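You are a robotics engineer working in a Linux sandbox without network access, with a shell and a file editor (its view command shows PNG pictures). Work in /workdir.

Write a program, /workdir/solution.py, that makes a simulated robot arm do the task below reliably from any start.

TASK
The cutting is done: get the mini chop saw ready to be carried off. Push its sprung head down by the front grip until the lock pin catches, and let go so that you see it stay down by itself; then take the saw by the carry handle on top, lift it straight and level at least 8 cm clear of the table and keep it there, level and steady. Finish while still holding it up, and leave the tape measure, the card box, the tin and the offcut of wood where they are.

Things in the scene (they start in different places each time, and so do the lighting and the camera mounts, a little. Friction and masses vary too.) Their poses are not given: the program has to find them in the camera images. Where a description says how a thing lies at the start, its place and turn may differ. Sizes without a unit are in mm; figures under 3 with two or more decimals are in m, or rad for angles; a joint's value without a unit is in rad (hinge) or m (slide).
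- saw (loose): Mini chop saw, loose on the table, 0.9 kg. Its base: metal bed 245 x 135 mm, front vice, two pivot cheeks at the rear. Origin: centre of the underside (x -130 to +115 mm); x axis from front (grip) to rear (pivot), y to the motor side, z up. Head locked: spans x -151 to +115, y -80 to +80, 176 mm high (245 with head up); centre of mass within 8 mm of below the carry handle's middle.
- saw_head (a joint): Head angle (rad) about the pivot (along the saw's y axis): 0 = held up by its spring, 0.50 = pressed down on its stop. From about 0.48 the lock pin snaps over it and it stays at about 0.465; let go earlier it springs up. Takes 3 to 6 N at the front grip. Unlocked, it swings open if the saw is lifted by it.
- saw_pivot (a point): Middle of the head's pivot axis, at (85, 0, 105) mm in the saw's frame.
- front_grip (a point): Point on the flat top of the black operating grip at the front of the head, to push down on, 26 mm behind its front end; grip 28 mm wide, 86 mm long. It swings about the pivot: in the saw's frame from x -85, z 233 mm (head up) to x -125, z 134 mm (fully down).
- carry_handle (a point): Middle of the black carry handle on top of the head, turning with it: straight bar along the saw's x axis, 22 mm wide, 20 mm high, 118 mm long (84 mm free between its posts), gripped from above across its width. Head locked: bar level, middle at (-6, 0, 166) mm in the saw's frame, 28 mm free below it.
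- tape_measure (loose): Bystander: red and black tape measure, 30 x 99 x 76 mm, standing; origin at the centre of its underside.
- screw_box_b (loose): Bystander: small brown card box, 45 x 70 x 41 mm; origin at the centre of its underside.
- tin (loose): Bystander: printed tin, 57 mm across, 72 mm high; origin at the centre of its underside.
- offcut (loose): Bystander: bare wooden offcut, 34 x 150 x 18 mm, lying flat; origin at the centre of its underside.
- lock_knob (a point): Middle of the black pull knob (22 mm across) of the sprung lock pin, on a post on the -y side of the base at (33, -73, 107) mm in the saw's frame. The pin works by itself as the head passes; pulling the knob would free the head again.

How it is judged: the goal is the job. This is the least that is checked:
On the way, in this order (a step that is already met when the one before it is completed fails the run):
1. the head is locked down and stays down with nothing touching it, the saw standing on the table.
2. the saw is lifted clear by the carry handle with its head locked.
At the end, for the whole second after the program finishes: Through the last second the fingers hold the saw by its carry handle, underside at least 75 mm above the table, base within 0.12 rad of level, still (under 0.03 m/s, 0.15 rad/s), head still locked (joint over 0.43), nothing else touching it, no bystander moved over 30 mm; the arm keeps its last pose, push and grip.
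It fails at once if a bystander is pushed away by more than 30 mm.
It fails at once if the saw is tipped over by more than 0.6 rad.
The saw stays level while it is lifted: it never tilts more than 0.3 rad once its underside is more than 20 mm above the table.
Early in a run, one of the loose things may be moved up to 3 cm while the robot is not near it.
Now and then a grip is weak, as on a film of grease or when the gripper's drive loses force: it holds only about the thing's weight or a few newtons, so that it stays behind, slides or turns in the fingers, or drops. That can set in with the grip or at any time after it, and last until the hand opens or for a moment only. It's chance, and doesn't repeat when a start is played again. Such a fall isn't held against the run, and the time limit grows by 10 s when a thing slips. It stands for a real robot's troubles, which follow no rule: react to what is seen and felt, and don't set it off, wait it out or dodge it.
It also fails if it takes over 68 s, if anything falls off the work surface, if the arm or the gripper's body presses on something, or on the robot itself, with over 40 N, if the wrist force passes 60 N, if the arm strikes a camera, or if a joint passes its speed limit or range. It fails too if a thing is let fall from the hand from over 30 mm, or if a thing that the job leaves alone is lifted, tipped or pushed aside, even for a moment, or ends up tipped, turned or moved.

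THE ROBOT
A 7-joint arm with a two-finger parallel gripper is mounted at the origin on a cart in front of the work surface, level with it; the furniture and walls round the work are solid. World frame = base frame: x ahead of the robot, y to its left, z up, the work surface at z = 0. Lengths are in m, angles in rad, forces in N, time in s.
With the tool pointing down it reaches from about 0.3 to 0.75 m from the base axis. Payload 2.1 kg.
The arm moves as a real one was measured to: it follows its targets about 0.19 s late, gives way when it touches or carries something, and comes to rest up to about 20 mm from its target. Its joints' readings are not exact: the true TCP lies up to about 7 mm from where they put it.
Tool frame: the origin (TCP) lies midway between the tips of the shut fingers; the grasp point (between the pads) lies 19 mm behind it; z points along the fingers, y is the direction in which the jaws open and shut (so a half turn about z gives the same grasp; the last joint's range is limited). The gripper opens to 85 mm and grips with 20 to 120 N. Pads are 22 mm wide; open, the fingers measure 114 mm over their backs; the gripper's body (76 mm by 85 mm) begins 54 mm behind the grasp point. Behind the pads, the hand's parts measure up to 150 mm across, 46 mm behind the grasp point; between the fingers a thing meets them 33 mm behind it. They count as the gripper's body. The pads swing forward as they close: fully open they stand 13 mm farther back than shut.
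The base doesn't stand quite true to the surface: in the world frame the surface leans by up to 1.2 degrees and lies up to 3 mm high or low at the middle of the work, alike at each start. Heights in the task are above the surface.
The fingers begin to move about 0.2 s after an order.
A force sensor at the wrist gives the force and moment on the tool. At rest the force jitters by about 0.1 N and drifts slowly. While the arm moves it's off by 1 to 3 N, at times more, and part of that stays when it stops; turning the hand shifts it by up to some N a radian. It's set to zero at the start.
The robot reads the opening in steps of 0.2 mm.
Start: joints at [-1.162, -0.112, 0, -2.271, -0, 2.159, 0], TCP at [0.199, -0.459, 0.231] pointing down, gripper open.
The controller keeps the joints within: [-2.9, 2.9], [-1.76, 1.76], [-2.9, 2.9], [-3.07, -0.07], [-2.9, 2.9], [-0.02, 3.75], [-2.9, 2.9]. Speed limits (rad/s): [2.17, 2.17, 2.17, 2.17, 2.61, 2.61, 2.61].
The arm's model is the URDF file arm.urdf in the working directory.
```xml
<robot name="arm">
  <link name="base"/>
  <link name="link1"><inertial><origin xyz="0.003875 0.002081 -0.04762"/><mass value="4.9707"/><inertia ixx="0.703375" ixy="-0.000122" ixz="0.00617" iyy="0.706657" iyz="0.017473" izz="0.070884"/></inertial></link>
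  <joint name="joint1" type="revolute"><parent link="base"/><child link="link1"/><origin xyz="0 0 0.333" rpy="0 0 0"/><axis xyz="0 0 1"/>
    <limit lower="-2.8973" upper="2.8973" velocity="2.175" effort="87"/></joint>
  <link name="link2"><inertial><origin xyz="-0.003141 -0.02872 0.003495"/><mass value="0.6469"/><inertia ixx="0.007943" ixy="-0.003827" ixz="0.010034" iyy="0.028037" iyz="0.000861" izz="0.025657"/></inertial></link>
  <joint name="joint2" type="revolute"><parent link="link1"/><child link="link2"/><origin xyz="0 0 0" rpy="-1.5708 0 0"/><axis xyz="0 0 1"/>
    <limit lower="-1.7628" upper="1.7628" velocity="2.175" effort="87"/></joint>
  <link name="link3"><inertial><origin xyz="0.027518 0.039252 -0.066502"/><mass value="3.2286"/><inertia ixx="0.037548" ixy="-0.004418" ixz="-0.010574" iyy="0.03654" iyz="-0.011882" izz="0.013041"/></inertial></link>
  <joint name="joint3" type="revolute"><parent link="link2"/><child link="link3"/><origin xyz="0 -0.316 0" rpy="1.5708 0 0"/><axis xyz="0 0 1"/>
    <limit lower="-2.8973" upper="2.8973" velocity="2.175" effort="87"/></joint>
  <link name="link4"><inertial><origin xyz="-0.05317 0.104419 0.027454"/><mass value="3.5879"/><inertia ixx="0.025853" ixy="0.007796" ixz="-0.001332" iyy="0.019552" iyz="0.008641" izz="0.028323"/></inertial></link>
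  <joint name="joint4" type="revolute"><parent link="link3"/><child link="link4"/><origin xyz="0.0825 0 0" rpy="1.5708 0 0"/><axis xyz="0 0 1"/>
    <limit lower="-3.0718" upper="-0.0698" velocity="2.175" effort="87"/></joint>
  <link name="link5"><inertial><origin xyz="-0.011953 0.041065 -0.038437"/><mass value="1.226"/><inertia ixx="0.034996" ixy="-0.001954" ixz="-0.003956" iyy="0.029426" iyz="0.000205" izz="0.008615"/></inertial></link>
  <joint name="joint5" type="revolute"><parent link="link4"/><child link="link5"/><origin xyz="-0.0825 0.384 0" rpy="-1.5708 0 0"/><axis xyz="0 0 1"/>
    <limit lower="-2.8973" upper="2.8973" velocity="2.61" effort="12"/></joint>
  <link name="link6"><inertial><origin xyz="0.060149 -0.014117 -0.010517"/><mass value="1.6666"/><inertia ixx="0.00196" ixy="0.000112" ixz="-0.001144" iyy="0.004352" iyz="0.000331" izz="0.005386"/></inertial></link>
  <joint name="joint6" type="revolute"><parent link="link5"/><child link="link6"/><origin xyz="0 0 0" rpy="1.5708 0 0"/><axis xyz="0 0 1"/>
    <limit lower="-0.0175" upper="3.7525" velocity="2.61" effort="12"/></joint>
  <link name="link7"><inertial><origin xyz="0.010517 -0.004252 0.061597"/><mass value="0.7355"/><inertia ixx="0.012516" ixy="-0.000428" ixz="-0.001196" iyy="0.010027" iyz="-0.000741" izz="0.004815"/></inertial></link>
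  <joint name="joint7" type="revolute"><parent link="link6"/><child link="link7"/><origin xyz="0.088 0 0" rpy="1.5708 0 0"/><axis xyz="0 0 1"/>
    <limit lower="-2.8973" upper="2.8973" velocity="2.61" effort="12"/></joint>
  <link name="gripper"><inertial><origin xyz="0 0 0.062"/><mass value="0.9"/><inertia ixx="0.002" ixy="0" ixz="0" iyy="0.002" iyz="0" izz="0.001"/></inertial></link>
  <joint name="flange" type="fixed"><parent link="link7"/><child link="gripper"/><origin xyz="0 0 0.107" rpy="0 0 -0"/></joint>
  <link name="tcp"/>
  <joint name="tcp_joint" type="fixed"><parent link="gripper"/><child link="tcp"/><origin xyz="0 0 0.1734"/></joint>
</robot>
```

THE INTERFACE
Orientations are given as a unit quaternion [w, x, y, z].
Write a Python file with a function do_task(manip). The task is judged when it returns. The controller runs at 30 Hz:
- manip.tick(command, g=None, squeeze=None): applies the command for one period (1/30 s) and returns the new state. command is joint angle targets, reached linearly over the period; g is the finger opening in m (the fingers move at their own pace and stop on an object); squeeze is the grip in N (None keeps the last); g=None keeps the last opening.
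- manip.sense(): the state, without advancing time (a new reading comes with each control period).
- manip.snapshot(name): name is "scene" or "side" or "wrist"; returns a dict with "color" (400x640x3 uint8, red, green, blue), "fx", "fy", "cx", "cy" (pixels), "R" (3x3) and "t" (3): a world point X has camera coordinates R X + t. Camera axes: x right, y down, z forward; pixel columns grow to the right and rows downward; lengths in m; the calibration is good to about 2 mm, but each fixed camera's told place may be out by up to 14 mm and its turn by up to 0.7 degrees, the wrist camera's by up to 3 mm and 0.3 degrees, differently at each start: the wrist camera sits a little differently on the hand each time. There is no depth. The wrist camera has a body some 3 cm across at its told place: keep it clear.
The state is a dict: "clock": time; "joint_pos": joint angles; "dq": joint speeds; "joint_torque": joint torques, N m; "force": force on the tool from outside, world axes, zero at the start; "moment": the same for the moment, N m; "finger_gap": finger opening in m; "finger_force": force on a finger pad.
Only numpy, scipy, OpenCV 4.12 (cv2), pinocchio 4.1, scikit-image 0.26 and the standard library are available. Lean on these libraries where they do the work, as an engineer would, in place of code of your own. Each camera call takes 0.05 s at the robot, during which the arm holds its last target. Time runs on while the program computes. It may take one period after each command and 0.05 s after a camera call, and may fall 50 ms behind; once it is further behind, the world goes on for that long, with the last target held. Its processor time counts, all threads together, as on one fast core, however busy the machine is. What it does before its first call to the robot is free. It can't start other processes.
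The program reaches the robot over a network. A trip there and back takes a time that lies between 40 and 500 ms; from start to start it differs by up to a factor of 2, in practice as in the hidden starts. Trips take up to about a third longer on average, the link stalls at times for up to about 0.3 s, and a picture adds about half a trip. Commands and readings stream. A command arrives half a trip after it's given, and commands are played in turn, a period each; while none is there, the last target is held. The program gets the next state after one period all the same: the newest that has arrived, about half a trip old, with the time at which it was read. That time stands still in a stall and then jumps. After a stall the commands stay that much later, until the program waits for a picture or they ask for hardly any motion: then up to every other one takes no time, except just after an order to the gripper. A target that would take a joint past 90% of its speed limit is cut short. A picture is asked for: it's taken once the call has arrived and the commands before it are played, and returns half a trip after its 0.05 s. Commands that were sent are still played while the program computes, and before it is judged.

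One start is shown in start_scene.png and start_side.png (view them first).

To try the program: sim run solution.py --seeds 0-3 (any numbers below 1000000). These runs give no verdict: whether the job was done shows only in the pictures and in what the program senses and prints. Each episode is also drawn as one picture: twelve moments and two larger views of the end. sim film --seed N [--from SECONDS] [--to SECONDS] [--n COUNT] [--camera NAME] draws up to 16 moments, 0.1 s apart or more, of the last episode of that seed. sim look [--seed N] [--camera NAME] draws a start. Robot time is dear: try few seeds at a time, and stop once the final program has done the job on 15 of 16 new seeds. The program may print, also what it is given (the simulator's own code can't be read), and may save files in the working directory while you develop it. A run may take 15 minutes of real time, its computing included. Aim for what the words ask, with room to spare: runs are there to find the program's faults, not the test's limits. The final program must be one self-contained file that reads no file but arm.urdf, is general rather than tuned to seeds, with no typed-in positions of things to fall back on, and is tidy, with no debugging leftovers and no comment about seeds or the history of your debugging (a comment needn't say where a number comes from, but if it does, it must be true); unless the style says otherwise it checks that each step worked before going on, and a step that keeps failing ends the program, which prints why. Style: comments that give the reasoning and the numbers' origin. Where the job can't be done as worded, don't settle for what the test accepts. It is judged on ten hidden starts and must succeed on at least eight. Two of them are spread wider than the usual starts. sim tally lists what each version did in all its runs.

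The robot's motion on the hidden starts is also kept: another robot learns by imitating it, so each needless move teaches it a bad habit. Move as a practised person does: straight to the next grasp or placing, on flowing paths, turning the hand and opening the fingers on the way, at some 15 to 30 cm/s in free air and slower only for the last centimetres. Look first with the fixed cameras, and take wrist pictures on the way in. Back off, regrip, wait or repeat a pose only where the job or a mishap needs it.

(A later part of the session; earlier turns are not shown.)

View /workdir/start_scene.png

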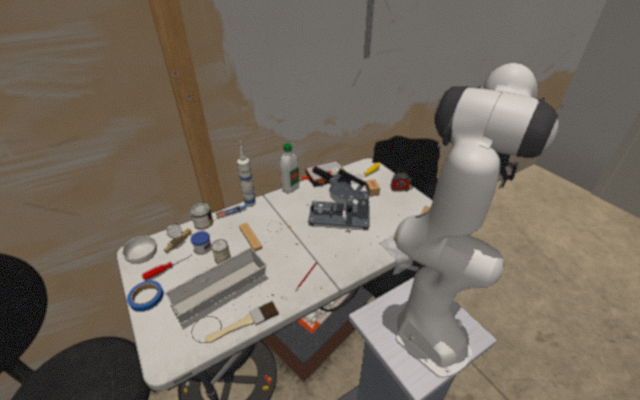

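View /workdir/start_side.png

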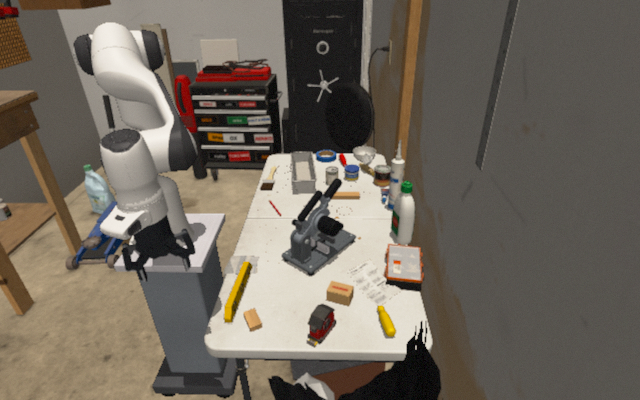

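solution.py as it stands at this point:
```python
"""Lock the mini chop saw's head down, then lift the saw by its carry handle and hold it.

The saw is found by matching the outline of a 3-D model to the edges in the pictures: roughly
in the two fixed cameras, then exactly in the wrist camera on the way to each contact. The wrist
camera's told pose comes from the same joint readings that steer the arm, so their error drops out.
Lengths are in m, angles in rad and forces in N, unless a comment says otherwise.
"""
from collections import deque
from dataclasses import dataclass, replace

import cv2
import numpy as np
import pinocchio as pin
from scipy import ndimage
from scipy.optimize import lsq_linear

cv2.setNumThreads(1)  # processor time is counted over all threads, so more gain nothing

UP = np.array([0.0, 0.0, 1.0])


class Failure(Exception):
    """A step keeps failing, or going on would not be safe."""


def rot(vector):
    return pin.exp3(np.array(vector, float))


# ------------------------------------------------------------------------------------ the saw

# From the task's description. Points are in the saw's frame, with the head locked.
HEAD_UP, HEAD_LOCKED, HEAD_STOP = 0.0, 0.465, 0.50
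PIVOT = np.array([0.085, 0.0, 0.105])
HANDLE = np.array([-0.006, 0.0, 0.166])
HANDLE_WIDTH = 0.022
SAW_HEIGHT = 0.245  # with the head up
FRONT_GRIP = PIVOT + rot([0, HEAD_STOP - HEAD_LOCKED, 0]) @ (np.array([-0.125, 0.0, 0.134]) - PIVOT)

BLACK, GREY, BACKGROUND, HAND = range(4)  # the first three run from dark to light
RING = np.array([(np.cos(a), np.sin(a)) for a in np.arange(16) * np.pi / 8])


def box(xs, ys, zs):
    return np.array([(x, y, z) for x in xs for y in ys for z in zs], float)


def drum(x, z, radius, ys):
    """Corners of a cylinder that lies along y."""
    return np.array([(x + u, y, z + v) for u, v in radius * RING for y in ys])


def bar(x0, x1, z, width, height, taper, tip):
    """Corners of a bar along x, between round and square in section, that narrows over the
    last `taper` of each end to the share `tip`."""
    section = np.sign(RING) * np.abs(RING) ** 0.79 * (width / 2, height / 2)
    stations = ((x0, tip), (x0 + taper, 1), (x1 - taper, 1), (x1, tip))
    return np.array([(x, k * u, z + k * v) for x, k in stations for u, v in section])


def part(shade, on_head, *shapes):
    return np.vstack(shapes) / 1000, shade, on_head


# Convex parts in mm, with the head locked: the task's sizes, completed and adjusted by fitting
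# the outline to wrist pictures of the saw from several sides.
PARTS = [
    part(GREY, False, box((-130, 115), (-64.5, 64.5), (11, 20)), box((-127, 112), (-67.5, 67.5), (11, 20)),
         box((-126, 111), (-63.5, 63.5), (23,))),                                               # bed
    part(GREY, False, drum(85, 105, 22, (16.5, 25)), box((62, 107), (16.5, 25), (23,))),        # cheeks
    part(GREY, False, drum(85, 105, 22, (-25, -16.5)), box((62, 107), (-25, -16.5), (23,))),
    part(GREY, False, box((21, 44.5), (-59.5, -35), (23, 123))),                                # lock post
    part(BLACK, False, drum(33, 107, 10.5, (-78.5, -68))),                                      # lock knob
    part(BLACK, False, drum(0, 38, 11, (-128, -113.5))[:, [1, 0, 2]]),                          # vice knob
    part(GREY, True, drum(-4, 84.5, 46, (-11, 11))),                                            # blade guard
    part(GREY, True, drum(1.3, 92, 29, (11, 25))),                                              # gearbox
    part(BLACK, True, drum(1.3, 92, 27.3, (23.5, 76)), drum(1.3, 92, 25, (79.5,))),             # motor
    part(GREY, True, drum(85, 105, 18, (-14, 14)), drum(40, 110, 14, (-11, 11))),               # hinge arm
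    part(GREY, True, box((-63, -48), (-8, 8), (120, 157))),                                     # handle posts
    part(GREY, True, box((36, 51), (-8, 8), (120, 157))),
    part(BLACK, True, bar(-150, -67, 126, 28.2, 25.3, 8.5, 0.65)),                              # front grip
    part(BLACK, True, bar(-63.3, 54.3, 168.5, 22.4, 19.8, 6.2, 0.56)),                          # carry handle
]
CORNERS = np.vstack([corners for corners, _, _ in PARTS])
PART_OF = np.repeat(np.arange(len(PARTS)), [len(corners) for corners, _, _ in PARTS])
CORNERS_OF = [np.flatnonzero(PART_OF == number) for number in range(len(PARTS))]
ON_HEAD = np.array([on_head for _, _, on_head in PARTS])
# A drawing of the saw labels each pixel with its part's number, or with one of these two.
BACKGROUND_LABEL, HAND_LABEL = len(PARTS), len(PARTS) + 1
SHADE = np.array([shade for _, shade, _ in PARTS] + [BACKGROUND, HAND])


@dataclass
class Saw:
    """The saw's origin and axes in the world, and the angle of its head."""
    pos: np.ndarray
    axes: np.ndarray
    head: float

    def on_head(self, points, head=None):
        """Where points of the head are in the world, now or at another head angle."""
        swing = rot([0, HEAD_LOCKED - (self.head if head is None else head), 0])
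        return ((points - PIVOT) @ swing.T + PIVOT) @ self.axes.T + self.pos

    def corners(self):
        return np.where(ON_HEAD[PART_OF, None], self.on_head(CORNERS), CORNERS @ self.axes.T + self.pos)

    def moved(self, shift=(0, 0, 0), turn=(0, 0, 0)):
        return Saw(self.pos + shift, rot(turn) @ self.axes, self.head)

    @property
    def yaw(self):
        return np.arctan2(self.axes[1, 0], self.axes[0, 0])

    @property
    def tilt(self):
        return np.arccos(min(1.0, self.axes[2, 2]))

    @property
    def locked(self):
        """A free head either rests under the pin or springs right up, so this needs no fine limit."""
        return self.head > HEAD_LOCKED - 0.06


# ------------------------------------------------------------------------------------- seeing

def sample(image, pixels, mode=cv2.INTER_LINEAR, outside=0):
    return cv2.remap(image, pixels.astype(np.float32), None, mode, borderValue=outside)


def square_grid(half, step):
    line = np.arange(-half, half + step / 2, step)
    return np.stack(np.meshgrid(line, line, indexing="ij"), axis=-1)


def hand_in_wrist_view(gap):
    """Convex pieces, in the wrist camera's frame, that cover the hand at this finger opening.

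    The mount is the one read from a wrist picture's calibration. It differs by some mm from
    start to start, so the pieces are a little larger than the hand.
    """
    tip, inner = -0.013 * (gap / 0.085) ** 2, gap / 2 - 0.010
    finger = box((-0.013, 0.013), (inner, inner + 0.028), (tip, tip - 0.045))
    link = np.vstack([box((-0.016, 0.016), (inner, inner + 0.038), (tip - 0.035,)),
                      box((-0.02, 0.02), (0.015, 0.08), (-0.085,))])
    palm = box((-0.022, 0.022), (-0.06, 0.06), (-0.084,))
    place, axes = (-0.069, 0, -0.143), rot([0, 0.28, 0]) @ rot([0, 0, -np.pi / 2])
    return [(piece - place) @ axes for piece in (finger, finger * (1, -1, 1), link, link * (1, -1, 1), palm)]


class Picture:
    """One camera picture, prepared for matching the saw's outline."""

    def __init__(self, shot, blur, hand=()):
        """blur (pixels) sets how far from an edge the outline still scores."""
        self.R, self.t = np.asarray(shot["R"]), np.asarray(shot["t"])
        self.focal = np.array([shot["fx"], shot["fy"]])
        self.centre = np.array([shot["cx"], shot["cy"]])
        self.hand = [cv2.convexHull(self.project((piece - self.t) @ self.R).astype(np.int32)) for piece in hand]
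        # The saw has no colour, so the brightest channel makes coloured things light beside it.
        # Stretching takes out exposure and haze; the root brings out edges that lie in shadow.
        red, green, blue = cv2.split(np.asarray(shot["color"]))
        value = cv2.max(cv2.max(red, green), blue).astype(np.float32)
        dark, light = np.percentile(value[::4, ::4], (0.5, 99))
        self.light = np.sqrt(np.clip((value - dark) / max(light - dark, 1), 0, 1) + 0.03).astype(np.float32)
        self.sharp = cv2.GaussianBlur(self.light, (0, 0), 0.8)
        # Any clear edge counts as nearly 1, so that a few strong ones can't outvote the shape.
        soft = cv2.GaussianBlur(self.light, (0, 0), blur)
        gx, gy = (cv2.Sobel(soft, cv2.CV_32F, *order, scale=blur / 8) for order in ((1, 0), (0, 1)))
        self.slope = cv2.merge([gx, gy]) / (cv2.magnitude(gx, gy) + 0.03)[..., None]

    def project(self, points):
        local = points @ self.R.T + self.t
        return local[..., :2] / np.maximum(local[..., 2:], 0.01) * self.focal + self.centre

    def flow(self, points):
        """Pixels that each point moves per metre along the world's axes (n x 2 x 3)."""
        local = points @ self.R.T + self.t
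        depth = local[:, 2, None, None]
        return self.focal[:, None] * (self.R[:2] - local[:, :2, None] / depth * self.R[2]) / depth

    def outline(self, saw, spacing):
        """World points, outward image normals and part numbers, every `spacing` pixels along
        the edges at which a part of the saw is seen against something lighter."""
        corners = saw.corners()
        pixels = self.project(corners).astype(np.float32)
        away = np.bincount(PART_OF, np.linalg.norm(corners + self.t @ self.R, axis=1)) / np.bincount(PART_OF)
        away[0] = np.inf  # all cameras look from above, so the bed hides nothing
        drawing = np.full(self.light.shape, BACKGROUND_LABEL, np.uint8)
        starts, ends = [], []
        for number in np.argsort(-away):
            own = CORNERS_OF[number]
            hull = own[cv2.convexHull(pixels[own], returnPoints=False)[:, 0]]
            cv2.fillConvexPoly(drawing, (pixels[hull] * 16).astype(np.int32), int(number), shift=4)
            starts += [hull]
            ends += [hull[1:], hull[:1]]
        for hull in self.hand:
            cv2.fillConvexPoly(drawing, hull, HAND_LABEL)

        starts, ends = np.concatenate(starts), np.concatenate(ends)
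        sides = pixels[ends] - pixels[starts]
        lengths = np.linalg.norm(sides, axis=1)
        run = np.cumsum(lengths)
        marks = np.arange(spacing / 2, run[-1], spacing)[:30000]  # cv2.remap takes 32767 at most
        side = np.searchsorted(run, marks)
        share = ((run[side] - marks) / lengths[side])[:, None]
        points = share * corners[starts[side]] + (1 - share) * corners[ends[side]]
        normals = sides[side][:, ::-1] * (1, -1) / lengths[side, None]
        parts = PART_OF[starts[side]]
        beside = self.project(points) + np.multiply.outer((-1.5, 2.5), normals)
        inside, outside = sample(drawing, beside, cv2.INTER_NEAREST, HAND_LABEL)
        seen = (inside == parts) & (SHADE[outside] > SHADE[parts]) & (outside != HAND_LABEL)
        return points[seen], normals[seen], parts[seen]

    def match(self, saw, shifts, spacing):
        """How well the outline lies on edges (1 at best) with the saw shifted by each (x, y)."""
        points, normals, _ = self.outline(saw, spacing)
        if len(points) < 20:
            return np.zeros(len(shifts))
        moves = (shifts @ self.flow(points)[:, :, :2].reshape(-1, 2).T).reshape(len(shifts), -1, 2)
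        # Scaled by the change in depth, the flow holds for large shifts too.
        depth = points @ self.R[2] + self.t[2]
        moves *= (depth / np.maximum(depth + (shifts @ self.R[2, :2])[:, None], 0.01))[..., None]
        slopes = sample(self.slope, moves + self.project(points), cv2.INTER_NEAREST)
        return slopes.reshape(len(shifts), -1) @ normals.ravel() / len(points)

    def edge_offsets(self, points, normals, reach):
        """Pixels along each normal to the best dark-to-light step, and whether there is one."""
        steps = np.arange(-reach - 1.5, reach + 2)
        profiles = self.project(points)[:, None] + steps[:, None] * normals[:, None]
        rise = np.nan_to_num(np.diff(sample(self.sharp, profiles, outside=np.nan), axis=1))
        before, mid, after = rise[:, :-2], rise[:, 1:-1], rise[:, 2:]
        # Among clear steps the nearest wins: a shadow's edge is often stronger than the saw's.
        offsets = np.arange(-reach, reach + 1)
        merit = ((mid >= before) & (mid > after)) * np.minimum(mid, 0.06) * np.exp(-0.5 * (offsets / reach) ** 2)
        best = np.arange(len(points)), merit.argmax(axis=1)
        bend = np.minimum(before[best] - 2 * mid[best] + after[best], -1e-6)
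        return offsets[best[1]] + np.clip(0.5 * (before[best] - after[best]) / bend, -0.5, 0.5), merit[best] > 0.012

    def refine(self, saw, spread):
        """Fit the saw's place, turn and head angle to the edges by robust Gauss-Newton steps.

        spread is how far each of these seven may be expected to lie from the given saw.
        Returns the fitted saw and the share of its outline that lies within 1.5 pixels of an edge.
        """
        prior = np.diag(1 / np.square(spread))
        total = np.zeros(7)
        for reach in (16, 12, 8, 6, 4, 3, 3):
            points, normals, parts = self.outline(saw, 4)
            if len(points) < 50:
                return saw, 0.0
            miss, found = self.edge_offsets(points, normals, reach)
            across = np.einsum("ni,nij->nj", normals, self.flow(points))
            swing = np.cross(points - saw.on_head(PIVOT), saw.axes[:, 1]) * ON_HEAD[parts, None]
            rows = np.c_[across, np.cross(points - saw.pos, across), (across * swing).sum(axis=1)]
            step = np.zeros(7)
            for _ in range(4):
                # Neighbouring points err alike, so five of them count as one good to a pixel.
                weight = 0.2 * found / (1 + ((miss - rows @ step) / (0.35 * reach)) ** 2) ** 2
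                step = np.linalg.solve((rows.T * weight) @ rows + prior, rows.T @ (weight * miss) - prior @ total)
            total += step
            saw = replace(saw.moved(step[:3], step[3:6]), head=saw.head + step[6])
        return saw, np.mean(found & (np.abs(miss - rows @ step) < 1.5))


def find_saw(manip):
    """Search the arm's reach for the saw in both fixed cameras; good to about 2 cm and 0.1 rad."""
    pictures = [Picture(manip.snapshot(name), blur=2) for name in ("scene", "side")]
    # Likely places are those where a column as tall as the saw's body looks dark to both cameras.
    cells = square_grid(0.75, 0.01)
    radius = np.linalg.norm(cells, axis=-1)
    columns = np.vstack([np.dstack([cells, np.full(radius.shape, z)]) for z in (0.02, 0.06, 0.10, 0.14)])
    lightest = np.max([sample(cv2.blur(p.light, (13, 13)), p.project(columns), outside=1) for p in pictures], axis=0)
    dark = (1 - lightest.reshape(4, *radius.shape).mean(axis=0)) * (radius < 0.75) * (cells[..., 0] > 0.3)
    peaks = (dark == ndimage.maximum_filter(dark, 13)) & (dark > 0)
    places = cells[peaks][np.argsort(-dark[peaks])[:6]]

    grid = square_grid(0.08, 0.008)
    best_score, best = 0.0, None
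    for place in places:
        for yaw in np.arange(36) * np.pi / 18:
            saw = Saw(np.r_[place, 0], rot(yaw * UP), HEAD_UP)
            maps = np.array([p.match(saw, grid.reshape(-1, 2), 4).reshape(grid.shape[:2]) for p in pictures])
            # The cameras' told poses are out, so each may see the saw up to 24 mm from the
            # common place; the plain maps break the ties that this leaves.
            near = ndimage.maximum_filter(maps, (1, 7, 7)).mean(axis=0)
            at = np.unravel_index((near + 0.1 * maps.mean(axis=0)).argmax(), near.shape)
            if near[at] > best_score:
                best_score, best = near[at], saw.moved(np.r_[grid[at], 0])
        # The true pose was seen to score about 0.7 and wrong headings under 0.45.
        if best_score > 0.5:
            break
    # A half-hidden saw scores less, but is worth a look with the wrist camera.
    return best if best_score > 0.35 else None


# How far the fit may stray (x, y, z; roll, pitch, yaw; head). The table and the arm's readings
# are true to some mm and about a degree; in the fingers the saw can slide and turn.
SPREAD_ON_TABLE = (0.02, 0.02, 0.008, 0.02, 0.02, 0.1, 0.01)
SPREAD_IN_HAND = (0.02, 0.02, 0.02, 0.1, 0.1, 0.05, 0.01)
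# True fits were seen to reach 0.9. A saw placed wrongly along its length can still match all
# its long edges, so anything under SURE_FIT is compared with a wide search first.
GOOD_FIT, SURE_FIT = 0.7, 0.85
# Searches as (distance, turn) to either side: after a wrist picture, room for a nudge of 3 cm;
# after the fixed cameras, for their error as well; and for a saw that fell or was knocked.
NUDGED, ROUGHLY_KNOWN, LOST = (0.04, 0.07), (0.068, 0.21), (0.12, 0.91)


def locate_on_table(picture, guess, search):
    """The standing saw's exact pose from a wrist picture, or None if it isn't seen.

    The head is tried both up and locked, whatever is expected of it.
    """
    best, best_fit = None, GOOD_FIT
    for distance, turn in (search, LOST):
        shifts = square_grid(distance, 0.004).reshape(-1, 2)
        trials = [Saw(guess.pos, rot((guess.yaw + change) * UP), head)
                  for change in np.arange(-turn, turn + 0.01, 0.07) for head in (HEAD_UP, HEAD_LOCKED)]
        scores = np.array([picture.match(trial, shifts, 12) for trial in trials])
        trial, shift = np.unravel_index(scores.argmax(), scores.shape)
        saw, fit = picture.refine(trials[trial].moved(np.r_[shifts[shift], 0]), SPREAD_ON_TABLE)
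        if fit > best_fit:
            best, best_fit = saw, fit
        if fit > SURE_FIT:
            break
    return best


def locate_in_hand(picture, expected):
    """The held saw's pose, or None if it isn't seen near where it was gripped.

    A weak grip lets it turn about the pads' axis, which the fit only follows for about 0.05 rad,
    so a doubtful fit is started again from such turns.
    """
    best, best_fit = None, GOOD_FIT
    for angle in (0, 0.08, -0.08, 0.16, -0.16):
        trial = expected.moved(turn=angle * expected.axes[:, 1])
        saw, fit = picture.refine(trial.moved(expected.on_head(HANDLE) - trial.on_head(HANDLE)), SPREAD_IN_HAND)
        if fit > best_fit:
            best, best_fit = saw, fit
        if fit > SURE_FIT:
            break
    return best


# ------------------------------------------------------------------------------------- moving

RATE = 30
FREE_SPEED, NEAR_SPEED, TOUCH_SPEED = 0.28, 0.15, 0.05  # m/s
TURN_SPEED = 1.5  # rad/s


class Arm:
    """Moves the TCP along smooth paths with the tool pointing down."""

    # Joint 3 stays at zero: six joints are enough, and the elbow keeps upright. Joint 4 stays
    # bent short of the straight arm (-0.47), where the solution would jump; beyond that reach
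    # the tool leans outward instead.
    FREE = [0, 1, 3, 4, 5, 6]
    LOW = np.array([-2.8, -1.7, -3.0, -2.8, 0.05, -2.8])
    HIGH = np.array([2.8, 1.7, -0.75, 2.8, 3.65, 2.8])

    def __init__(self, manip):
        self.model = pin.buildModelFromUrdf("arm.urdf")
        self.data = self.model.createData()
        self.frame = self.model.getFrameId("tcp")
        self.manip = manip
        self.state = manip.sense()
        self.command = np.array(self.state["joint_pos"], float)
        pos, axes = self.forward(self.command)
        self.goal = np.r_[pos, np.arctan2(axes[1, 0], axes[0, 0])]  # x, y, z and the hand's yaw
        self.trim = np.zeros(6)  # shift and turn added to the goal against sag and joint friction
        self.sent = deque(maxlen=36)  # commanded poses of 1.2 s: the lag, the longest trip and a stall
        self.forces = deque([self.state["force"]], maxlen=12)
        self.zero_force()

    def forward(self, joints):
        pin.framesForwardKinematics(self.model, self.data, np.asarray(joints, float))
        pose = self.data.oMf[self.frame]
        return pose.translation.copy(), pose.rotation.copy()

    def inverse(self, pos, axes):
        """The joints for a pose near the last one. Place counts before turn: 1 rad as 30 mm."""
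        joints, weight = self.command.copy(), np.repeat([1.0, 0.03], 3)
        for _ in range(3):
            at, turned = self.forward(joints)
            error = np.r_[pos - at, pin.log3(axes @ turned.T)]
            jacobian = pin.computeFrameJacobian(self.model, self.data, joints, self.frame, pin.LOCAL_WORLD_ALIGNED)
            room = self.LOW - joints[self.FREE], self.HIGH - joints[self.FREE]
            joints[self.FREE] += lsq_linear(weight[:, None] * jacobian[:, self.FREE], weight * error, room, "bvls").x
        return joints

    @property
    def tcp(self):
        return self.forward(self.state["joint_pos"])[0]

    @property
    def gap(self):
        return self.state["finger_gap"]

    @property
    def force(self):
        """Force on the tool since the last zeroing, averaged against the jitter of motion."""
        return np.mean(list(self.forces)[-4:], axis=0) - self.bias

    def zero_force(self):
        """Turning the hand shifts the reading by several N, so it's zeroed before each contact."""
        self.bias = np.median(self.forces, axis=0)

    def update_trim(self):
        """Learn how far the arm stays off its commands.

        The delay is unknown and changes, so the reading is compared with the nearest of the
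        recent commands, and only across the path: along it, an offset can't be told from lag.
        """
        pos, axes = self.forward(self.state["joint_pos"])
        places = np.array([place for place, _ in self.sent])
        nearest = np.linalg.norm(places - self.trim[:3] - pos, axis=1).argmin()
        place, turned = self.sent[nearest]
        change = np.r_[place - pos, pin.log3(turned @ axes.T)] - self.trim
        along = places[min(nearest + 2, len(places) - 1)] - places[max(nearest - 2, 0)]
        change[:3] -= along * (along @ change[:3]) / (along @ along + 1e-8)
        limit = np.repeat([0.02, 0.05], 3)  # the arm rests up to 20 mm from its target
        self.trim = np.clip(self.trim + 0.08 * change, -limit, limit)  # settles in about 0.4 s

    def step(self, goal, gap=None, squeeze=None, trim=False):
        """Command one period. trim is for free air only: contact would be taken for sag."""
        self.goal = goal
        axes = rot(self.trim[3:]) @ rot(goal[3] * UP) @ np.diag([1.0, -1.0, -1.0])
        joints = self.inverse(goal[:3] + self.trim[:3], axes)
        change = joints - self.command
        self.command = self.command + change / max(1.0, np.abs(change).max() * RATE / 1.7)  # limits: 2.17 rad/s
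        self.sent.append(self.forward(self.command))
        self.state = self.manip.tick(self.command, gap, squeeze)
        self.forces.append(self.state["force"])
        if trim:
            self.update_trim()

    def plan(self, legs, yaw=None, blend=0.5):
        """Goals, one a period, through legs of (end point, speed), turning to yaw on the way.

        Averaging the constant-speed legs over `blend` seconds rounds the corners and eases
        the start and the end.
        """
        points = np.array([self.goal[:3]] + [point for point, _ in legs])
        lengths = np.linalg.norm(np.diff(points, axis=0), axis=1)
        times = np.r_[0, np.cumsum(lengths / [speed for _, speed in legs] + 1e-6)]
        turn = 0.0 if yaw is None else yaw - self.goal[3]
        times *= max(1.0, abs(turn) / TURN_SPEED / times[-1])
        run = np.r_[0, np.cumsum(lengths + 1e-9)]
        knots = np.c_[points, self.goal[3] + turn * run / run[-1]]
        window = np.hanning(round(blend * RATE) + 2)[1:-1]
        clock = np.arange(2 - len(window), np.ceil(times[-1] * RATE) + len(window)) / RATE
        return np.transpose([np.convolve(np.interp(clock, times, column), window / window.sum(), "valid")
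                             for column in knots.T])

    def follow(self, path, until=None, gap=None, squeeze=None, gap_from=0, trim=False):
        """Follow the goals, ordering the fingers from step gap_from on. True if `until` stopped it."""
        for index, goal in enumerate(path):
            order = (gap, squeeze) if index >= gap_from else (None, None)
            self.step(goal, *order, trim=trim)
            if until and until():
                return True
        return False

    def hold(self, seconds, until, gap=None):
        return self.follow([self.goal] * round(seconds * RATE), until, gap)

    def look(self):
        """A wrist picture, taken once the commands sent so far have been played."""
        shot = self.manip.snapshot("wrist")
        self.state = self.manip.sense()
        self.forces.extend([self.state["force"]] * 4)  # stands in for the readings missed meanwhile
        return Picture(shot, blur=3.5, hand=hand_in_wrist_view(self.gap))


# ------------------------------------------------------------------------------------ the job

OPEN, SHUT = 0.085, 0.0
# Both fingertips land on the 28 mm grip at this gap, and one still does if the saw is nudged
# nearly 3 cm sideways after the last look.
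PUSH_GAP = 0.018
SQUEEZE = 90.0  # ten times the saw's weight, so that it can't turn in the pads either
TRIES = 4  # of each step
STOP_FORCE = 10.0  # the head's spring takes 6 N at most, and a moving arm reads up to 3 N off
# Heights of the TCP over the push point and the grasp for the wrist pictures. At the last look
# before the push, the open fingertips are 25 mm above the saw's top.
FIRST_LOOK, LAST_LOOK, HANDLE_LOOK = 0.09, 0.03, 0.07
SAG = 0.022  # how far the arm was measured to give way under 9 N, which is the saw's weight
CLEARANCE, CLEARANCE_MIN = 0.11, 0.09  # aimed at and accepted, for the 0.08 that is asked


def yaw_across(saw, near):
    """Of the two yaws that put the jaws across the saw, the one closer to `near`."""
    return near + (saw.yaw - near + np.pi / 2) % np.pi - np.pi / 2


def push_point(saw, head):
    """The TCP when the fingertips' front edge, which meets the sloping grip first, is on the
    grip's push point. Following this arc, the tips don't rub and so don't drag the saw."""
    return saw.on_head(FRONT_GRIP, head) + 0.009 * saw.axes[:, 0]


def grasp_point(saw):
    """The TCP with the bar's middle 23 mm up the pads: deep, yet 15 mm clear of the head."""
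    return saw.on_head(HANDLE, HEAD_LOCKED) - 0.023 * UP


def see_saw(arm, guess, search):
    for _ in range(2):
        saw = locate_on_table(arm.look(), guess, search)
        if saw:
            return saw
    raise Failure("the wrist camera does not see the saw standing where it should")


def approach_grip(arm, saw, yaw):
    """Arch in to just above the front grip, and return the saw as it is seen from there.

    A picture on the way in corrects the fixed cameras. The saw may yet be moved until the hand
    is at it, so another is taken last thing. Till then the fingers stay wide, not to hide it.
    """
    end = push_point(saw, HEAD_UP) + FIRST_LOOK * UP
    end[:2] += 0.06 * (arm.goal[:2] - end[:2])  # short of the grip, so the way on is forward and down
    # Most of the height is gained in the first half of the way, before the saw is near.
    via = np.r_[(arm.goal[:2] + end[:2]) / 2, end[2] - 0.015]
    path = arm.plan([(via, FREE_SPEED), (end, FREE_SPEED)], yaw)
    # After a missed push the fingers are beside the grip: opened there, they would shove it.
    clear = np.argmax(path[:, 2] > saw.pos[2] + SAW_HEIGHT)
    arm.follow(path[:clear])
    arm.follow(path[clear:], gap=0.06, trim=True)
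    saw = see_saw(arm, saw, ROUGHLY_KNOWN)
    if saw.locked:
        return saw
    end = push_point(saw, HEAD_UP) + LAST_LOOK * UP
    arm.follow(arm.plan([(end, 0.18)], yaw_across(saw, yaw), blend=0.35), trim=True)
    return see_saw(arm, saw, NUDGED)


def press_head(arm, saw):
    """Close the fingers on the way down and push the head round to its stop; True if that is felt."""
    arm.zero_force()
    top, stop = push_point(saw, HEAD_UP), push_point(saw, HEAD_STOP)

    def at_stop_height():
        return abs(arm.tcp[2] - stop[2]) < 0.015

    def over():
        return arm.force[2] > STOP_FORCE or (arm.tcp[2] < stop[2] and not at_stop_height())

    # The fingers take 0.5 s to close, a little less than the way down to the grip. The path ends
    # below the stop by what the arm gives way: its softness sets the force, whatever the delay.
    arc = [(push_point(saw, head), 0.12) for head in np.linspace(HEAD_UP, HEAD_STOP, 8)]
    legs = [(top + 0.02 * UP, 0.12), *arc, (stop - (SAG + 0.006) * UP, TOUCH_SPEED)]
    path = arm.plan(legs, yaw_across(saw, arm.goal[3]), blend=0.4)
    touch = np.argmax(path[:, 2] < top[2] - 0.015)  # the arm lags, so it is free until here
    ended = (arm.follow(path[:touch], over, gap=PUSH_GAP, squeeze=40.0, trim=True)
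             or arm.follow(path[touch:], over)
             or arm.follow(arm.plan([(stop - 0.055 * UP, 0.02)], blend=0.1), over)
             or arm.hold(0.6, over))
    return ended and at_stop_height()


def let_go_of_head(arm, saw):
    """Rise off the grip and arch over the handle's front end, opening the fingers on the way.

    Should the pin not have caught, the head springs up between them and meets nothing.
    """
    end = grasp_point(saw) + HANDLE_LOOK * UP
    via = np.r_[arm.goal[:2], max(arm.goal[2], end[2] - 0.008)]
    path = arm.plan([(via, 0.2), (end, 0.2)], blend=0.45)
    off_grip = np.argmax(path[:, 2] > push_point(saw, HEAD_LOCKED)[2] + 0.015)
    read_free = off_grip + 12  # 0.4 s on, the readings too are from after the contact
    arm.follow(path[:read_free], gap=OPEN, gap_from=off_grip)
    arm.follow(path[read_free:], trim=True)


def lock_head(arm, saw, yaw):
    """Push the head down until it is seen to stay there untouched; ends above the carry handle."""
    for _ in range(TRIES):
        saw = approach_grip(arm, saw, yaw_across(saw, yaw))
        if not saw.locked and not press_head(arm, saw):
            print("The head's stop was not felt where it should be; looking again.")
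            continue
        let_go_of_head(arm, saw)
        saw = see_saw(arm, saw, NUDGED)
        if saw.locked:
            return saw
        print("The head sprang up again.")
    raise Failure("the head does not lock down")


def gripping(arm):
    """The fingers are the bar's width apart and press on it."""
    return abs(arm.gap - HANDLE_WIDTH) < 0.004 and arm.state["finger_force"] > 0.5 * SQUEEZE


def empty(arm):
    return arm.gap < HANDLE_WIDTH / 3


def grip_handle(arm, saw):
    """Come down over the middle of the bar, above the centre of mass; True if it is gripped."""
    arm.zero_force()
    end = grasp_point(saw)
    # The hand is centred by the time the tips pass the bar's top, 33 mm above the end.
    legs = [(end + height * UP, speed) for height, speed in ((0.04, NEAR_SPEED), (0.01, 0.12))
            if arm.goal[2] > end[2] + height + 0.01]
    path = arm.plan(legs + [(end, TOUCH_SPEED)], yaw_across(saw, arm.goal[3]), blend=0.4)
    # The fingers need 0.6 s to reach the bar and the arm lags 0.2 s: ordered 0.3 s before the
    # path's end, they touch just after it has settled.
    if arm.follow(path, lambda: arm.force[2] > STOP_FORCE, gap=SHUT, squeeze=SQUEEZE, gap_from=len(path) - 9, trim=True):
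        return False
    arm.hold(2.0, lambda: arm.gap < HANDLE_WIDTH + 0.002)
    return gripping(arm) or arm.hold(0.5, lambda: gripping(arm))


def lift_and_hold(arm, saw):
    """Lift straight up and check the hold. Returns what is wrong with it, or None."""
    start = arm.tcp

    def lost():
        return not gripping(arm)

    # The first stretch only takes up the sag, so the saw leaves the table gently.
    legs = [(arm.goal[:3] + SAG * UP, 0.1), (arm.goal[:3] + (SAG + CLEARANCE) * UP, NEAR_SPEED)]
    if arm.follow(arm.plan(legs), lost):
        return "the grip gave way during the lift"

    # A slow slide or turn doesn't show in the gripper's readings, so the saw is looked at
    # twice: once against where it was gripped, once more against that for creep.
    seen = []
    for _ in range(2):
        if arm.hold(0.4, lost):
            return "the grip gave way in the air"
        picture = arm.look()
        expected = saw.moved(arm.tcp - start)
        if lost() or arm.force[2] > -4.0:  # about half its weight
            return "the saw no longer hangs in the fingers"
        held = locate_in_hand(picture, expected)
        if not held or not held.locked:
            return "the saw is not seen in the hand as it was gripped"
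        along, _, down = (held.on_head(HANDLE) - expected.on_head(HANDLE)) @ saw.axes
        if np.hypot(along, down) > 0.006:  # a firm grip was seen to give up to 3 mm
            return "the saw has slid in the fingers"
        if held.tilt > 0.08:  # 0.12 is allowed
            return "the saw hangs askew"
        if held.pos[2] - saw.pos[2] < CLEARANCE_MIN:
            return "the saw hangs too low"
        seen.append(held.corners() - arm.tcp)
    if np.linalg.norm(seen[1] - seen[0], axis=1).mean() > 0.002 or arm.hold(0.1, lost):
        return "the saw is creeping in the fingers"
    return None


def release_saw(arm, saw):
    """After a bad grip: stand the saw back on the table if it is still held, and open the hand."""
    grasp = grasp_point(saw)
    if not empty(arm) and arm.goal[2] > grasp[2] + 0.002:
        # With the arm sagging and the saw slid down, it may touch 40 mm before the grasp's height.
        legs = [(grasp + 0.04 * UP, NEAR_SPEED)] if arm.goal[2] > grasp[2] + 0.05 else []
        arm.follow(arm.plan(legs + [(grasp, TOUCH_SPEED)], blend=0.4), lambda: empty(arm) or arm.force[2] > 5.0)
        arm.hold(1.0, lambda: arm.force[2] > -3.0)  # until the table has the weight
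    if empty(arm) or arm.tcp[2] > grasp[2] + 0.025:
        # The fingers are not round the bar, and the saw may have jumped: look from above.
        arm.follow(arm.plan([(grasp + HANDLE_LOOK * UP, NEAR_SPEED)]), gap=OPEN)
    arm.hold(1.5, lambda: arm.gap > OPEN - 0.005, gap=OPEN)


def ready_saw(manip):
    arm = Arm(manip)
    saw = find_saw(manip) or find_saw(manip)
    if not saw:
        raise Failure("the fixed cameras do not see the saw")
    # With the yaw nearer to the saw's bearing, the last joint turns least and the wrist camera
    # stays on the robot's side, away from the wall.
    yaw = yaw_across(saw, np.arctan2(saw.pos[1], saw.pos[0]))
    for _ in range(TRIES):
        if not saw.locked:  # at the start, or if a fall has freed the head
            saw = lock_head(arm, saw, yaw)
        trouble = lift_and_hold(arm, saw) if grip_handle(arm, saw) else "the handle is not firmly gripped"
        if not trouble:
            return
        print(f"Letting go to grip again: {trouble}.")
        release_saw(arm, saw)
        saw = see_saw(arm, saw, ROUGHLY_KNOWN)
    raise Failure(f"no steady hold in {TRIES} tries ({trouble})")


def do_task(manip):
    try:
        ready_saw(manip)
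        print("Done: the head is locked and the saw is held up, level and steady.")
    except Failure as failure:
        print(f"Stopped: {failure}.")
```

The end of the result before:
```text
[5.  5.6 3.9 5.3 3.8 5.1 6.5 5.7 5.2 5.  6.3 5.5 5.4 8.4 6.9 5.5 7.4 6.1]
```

```bash
cd /workdir; python3 - <<'E'
s=open('solution.py').read()
def rep(a,b):
    global s
    assert s.count(a)==1,a
    s=s.replace(a,b)
rep('''        return arm.force[2] > STOP_FORCE or (arm.tcp[2] < stop[2] and not at_stop_height())
''','''        if at_stop_height():
            return arm.force[2] > STOP_FORCE
        # Lower down the grip was missed. Higher up the arm is fast and its readings noisier,
        # so only a clearly larger force means that something is in the way.
        return arm.tcp[2] < stop[2] or arm.force[2] > 1.5 * STOP_FORCE
''')
rep("good to about 2 cm and 0.1 rad","good to about 3 cm and 0.1 rad")
rep("# True fits were seen to reach 0.9. A saw placed wrongly along its length can still match all\n# its long edges, so anything under SURE_FIT is compared with a wide search first.","# True fits were seen to score about 0.95. A saw placed wrongly along its length still matches\n# its long edges and scores up to 0.75, so under SURE_FIT other poses are tried as well.")
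rep("the tips don't rub and so don't drag the saw","the tips hardly rub and so don't drag the saw")
rep("camera's told pose comes from the same joint readings that steer the arm, so their error drops out.","camera's told pose follows the joint readings that steer the arm, so their error mostly drops out.")
rep('''    if arm.follow(path, lambda: arm.force[2] > STOP_FORCE, gap=SHUT, squeeze=SQUEEZE, gap_from=len(path) - 9, trim=True):
        return False
''','''    if arm.follow(path, lambda: arm.force[2] > STOP_FORCE,
                  gap=SHUT, squeeze=SQUEEZE, gap_from=len(path) - 9, trim=True):
        return False  # a finger has landed on something
''')
rep("NEAR_SPEED)]\n    if arm.follow(arm.plan(legs), lost)","NEAR_SPEED)]\n    if arm.follow(arm.plan(legs), lost)")
open('solution.py','w').write(s)
E
md5sum solution.py; sim run solution.py --seeds 1000-1003; sim run solution.py --seeds 1004-1007
```

```text
a530f0d5d5bf76ad7bf3792907d8a2e9  solution.py
seed 1000: ran (13.8 s, 0.13 s of it while the program computed)
  peaks (forces smoothed over 0.04 s; joint_speed as a share of its limit): {'wrist_N': 16.81, 'joint_speed': 0.35}
  printed:
    Done: the head is locked and the saw is held up, level and steady.
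seed 1001: ran (14.07 s, 0.11 s of it while the program computed)
  peaks (forces smoothed over 0.04 s; joint_speed as a share of its limit): {'wrist_N': 13.43, 'joint_speed': 0.28}
  printed:
    Done: the head is locked and the saw is held up, level and steady.
seed 1002: ran (13.62 s, 0.1 s of it while the program computed)
  peaks (forces smoothed over 0.04 s; joint_speed as a share of its limit): {'wrist_N': 13.77, 'joint_speed': 0.3}
  printed:
    Done: the head is locked and the saw is held up, level and steady.
seed 1003: ran (14.4 s)
  peaks (forces smoothed over 0.04 s; joint_speed as a share of its limit): {'wrist_N': 12.11, 'joint_speed': 0.31}
  printed:
    Done: the head is locked and the saw is held up, level and steady.
seed 1000 drawn, picture: /workdir/pics/film_35_1000.png
seed 1001 drawn, picture: /workdir/pics/film_35_1001.png
seed 1002 drawn, picture: /workdir/pics/film_35_1002.png
seed 1003 drawn, picture: /workdir/pics/film_35_1003.png
4 run
seed 1004: ran (13.69 s, 0.1 s of it while the program computed)
  peaks (forces smoothed over 0.04 s; joint_speed as a share of its limit): {'wrist_N': 15.67, 'joint_speed': 0.31}
  printed:
    Done: the head is locked and the saw is held up, level and steady.
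seed 1005: ran (14.27 s, 0.05 s of it while the program computed)
  peaks (forces smoothed over 0.04 s; joint_speed as a share of its limit): {'wrist_N': 10.96, 'joint_speed': 0.31}
  printed:
    Done: the head is locked and the saw is held up, level and steady.
seed 1006: ran (13.52 s, 0.1 s of it while the program computed)
  peaks (forces smoothed over 0.04 s; joint_speed as a share of its limit): {'wrist_N': 13.12, 'joint_speed': 0.29}
  printed:
    Done: the head is locked and the saw is held up, level and steady.
seed 1007: ran (13.37 s)
  peaks (forces smoothed over 0.04 s; joint_speed as a share of its limit): {'wrist_N': 10.95, 'joint_speed': 0.38}
  printed:
    Done: the head is locked and the saw is held up, level and steady.
seed 1004 drawn, picture: /workdir/pics/film_39_1004.png
seed 1005 drawn, picture: /workdir/pics/film_39_1005.png
seed 1006 drawn, picture: /workdir/pics/film_39_1006.png
seed 1007 drawn, picture: /workdir/pics/film_39_1007.png
4 run
```

```bash
cd /workdir; sim run solution.py --seeds 1008-1011; sim run solution.py --seeds 1012-1015; python3 - <<'E'
import cv2,glob,numpy as np
ims=[];sc=[]
for s in range(1000,1016):
    im=cv2.imread(glob.glob(f'pics/film_*_{s}.png')[0]);a=im[675:,600:][90:430,170:450].copy();cv2.putText(a,str(s),(2,330),0,.6,(0,0,255),2)
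    b=np.vstack([cv2.resize(im[y+70:y+180,x+70:x+210],(200,170),interpolation=cv2.INTER_CUBIC) for y,x in((0,0),(450,900))])
    ims.append(np.hstack([a,b]))
cv2.imwrite('dev/m.png',np.vstack([np.hstack(ims[i:i+4]) for i in range(0,16,4)]))
E
```

View /workdir/dev/m.png

```text
seed 1008: ran (14.35 s)
  peaks (forces smoothed over 0.04 s; joint_speed as a share of its limit): {'wrist_N': 14.41, 'joint_speed': 0.35}
  printed:
    Done: the head is locked and the saw is held up, level and steady.
seed 1009: ran (12.75 s)
  peaks (forces smoothed over 0.04 s; joint_speed as a share of its limit): {'wrist_N': 21.27, 'joint_speed': 0.34}
  printed:
    Done: the head is locked and the saw is held up, level and steady.
seed 1010: ran (13.27 s)
  peaks (forces smoothed over 0.04 s; joint_speed as a share of its limit): {'wrist_N': 16.12, 'joint_speed': 0.3}
  printed:
    Done: the head is locked and the saw is held up, level and steady.
seed 1011: ran (14.07 s, 0.12 s of it while the program computed)
  peaks (forces smoothed over 0.04 s; joint_speed as a share of its limit): {'wrist_N': 16.62, 'joint_speed': 0.31}
  printed:
    Done: the head is locked and the saw is held up, level and steady.
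seed 1008 drawn, picture: /workdir/pics/film_43_1008.png
seed 1009 drawn, picture: /workdir/pics/film_43_1009.png
seed 1010 drawn, picture: /workdir/pics/film_43_1010.png
seed 1011 drawn, picture: /workdir/pics/film_43_1011.png
4 run
seed 1012: ran (13.84 s, 0.05 s of it while the program computed)
  peaks (forces smoothed over 0.04 s; joint_speed as a share of its limit): {'wrist_N': 11.32, 'joint_speed': 0.3}
  printed:
    Done: the head is locked and the saw is held up, level and steady.
seed 1013: ran (13.72 s)
  peaks (forces smoothed over 0.04 s; joint_speed as a share of its limit): {'wrist_N': 11.67, 'joint_speed': 0.31}
  printed:
    Done: the head is locked and the saw is held up, level and steady.
seed 1014: ran (13.34 s)
  peaks (forces smoothed over 0.04 s; joint_speed as a share of its limit): {'wrist_N': 13.82, 'joint_speed': 0.32}
  printed:
    Done: the head is locked and the saw is held up, level and steady.
seed 1015: ran (13.67 s, 0.1 s of it while the program computed)
  peaks (forces smoothed over 0.04 s; joint_speed as a share of its limit): {'wrist_N': 17.15, 'joint_speed': 0.35}
  printed:
    Done: the head is locked and the saw is held up, level and steady.
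seed 1012 drawn, picture: /workdir/pics/film_47_1012.png
seed 1013 drawn, picture: /workdir/pics/film_47_1013.png
seed 1014 drawn, picture: /workdir/pics/film_47_1014.png
seed 1015 drawn, picture: /workdir/pics/film_47_1015.png
4 run
```

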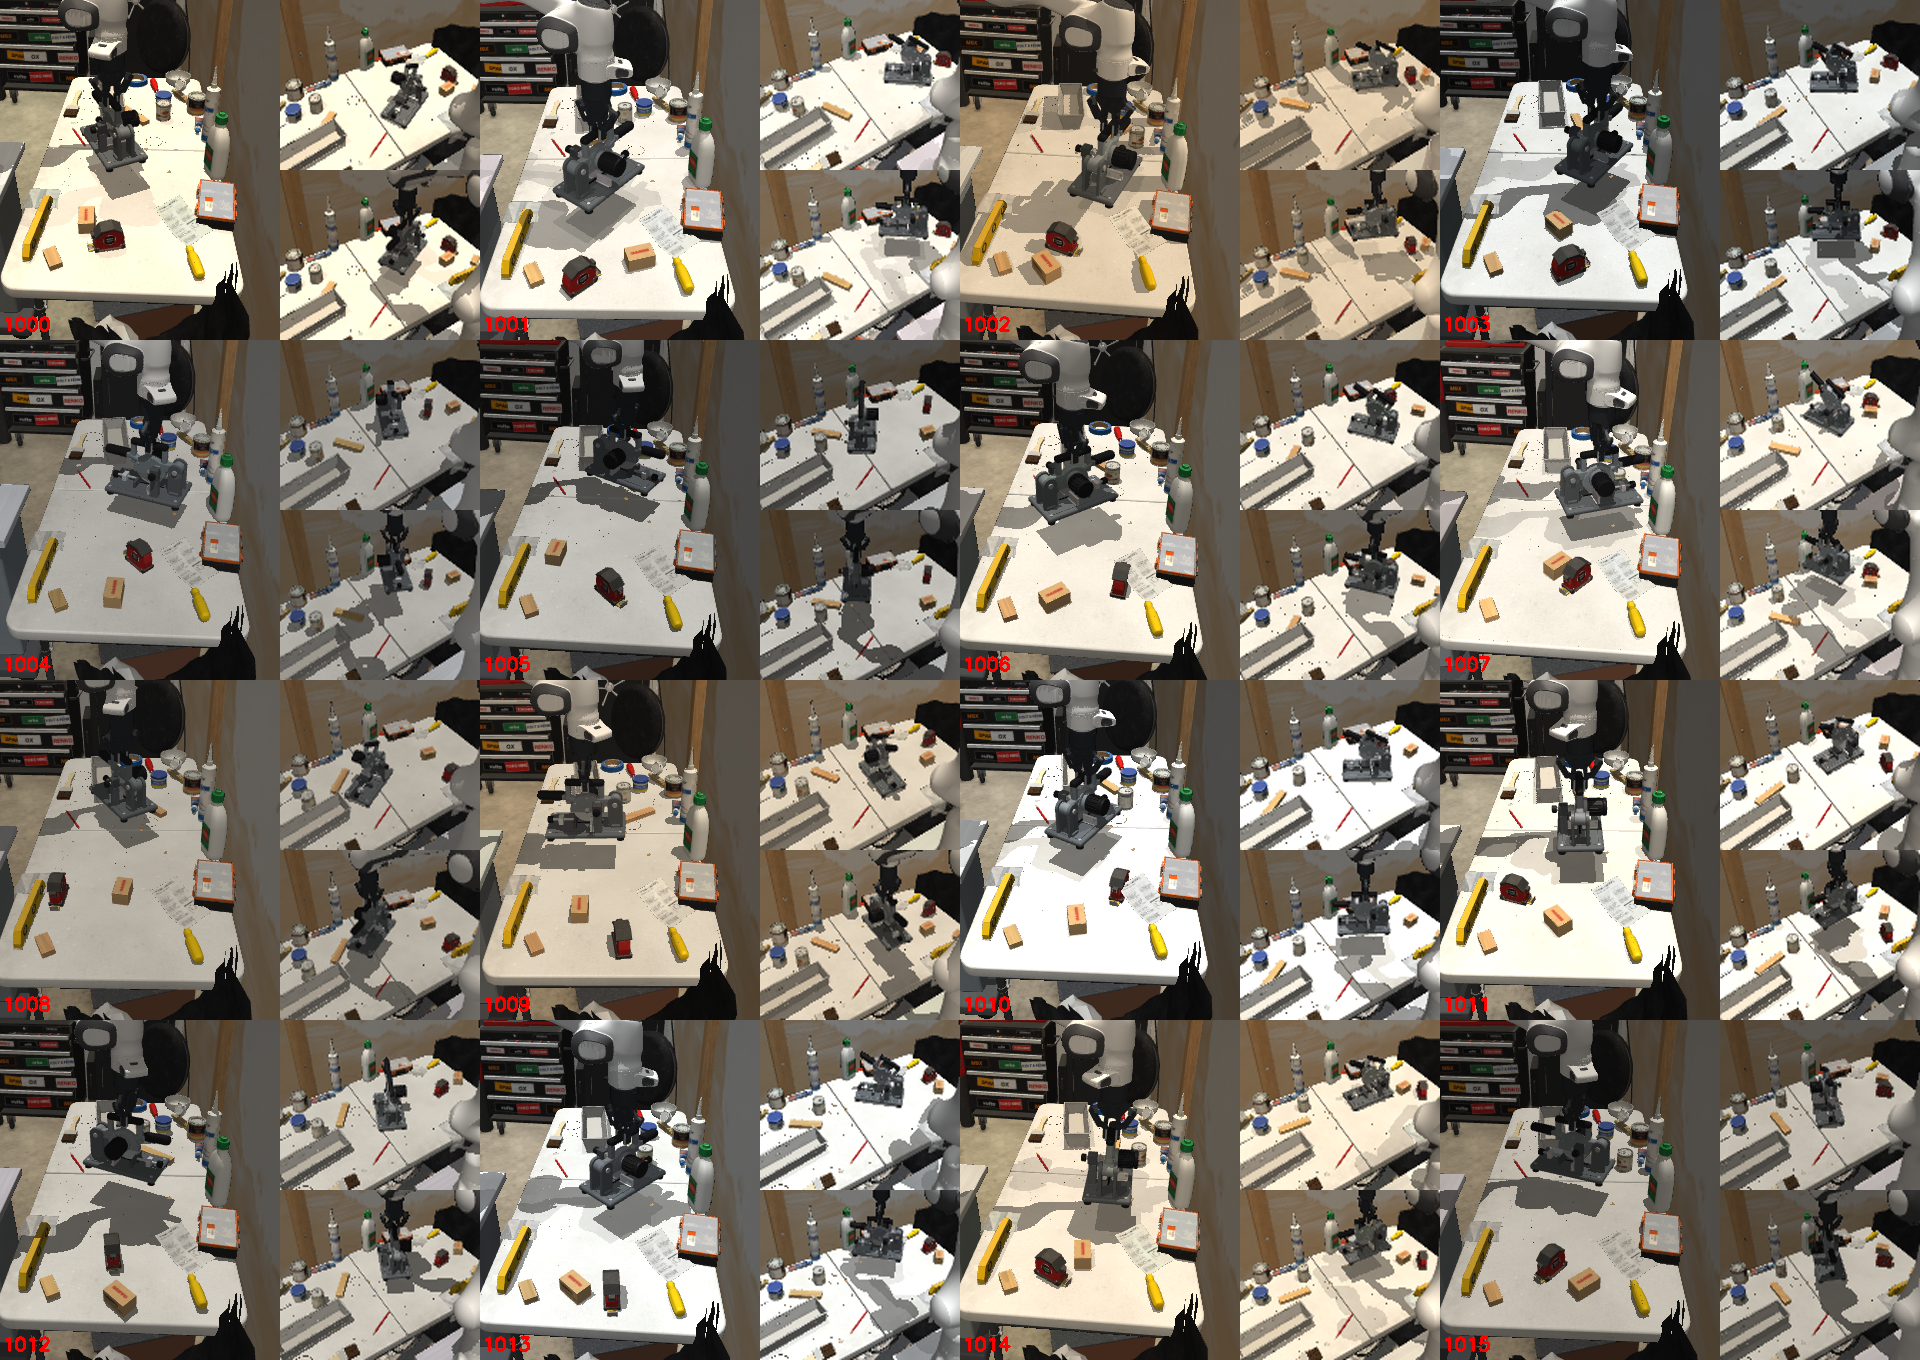

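```bash
cd /workdir; md5sum solution.py; sim tally | tail -25; grep -n -i "seed\|debug\|open(" solution.py; wc -l solution.py
```

```text
a530f0d5d5bf76ad7bf3792907d8a2e9  solution.py
versions 1-2: 2 runs
version 3, dev/logged.py: 1 runs, on seeds 1; peak wrist force 12 N, highest fall 0 mm, largest shift of a thing to be left alone 0 mm
version 4, dev/logged.py: 4 runs, on seeds 2-5; peak wrist force 16 N, highest fall 0 mm, largest shift of a thing to be left alone 0 mm
version 5, dev/logged.py: 4 runs, on seeds 4-7; peak wrist force 18 N, highest fall 0 mm, largest shift of a thing to be left alone 0 mm
version 6, dev/logged.py: 2 runs, on seeds 5-6; peak wrist force 15 N, highest fall 0 mm, largest shift of a thing to be left alone 0 mm
version 7, dev/logged.py: 3 runs, on seeds 4-6; peak wrist force 17 N, highest fall 0 mm, largest shift of a thing to be left alone 0 mm
version 8, dev/logged.py: 6 runs, on seeds 8-13; peak wrist force 23 N, highest fall 0 mm, largest shift of a thing to be left alone 0 mm
version 9, dev/logged.py: 1 runs, on seeds 9; peak wrist force 15 N, highest fall 72 mm, largest shift of a thing to be left alone 0 mm
version 10, dev/logged.py: 1 runs, on seeds 12; peak wrist force 12 N, highest fall 0 mm, largest shift of a thing to be left alone 0 mm
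version 11, dev/logged.py: 5 runs, on seeds 111,117,120,129,140; peak wrist force 21 N, highest fall 0 mm, largest shift of a thing to be left alone 0 mm
version 12, dev/logged.py: 1 runs, on seeds 8; peak wrist force 17 N, highest fall 1 mm, largest shift of a thing to be left alone 0 mm
version 13, dev/logged.py: 1 runs, on seeds 10; peak wrist force 15 N, highest fall 0 mm, largest shift of a thing to be left alone 0 mm
version 14, solution.py as it stands: 16 runs, on seeds 1000-1015; peak wrist force 21 N, highest fall 0 mm, largest shift of a thing to be left alone 0 mm
700 solution.py
```

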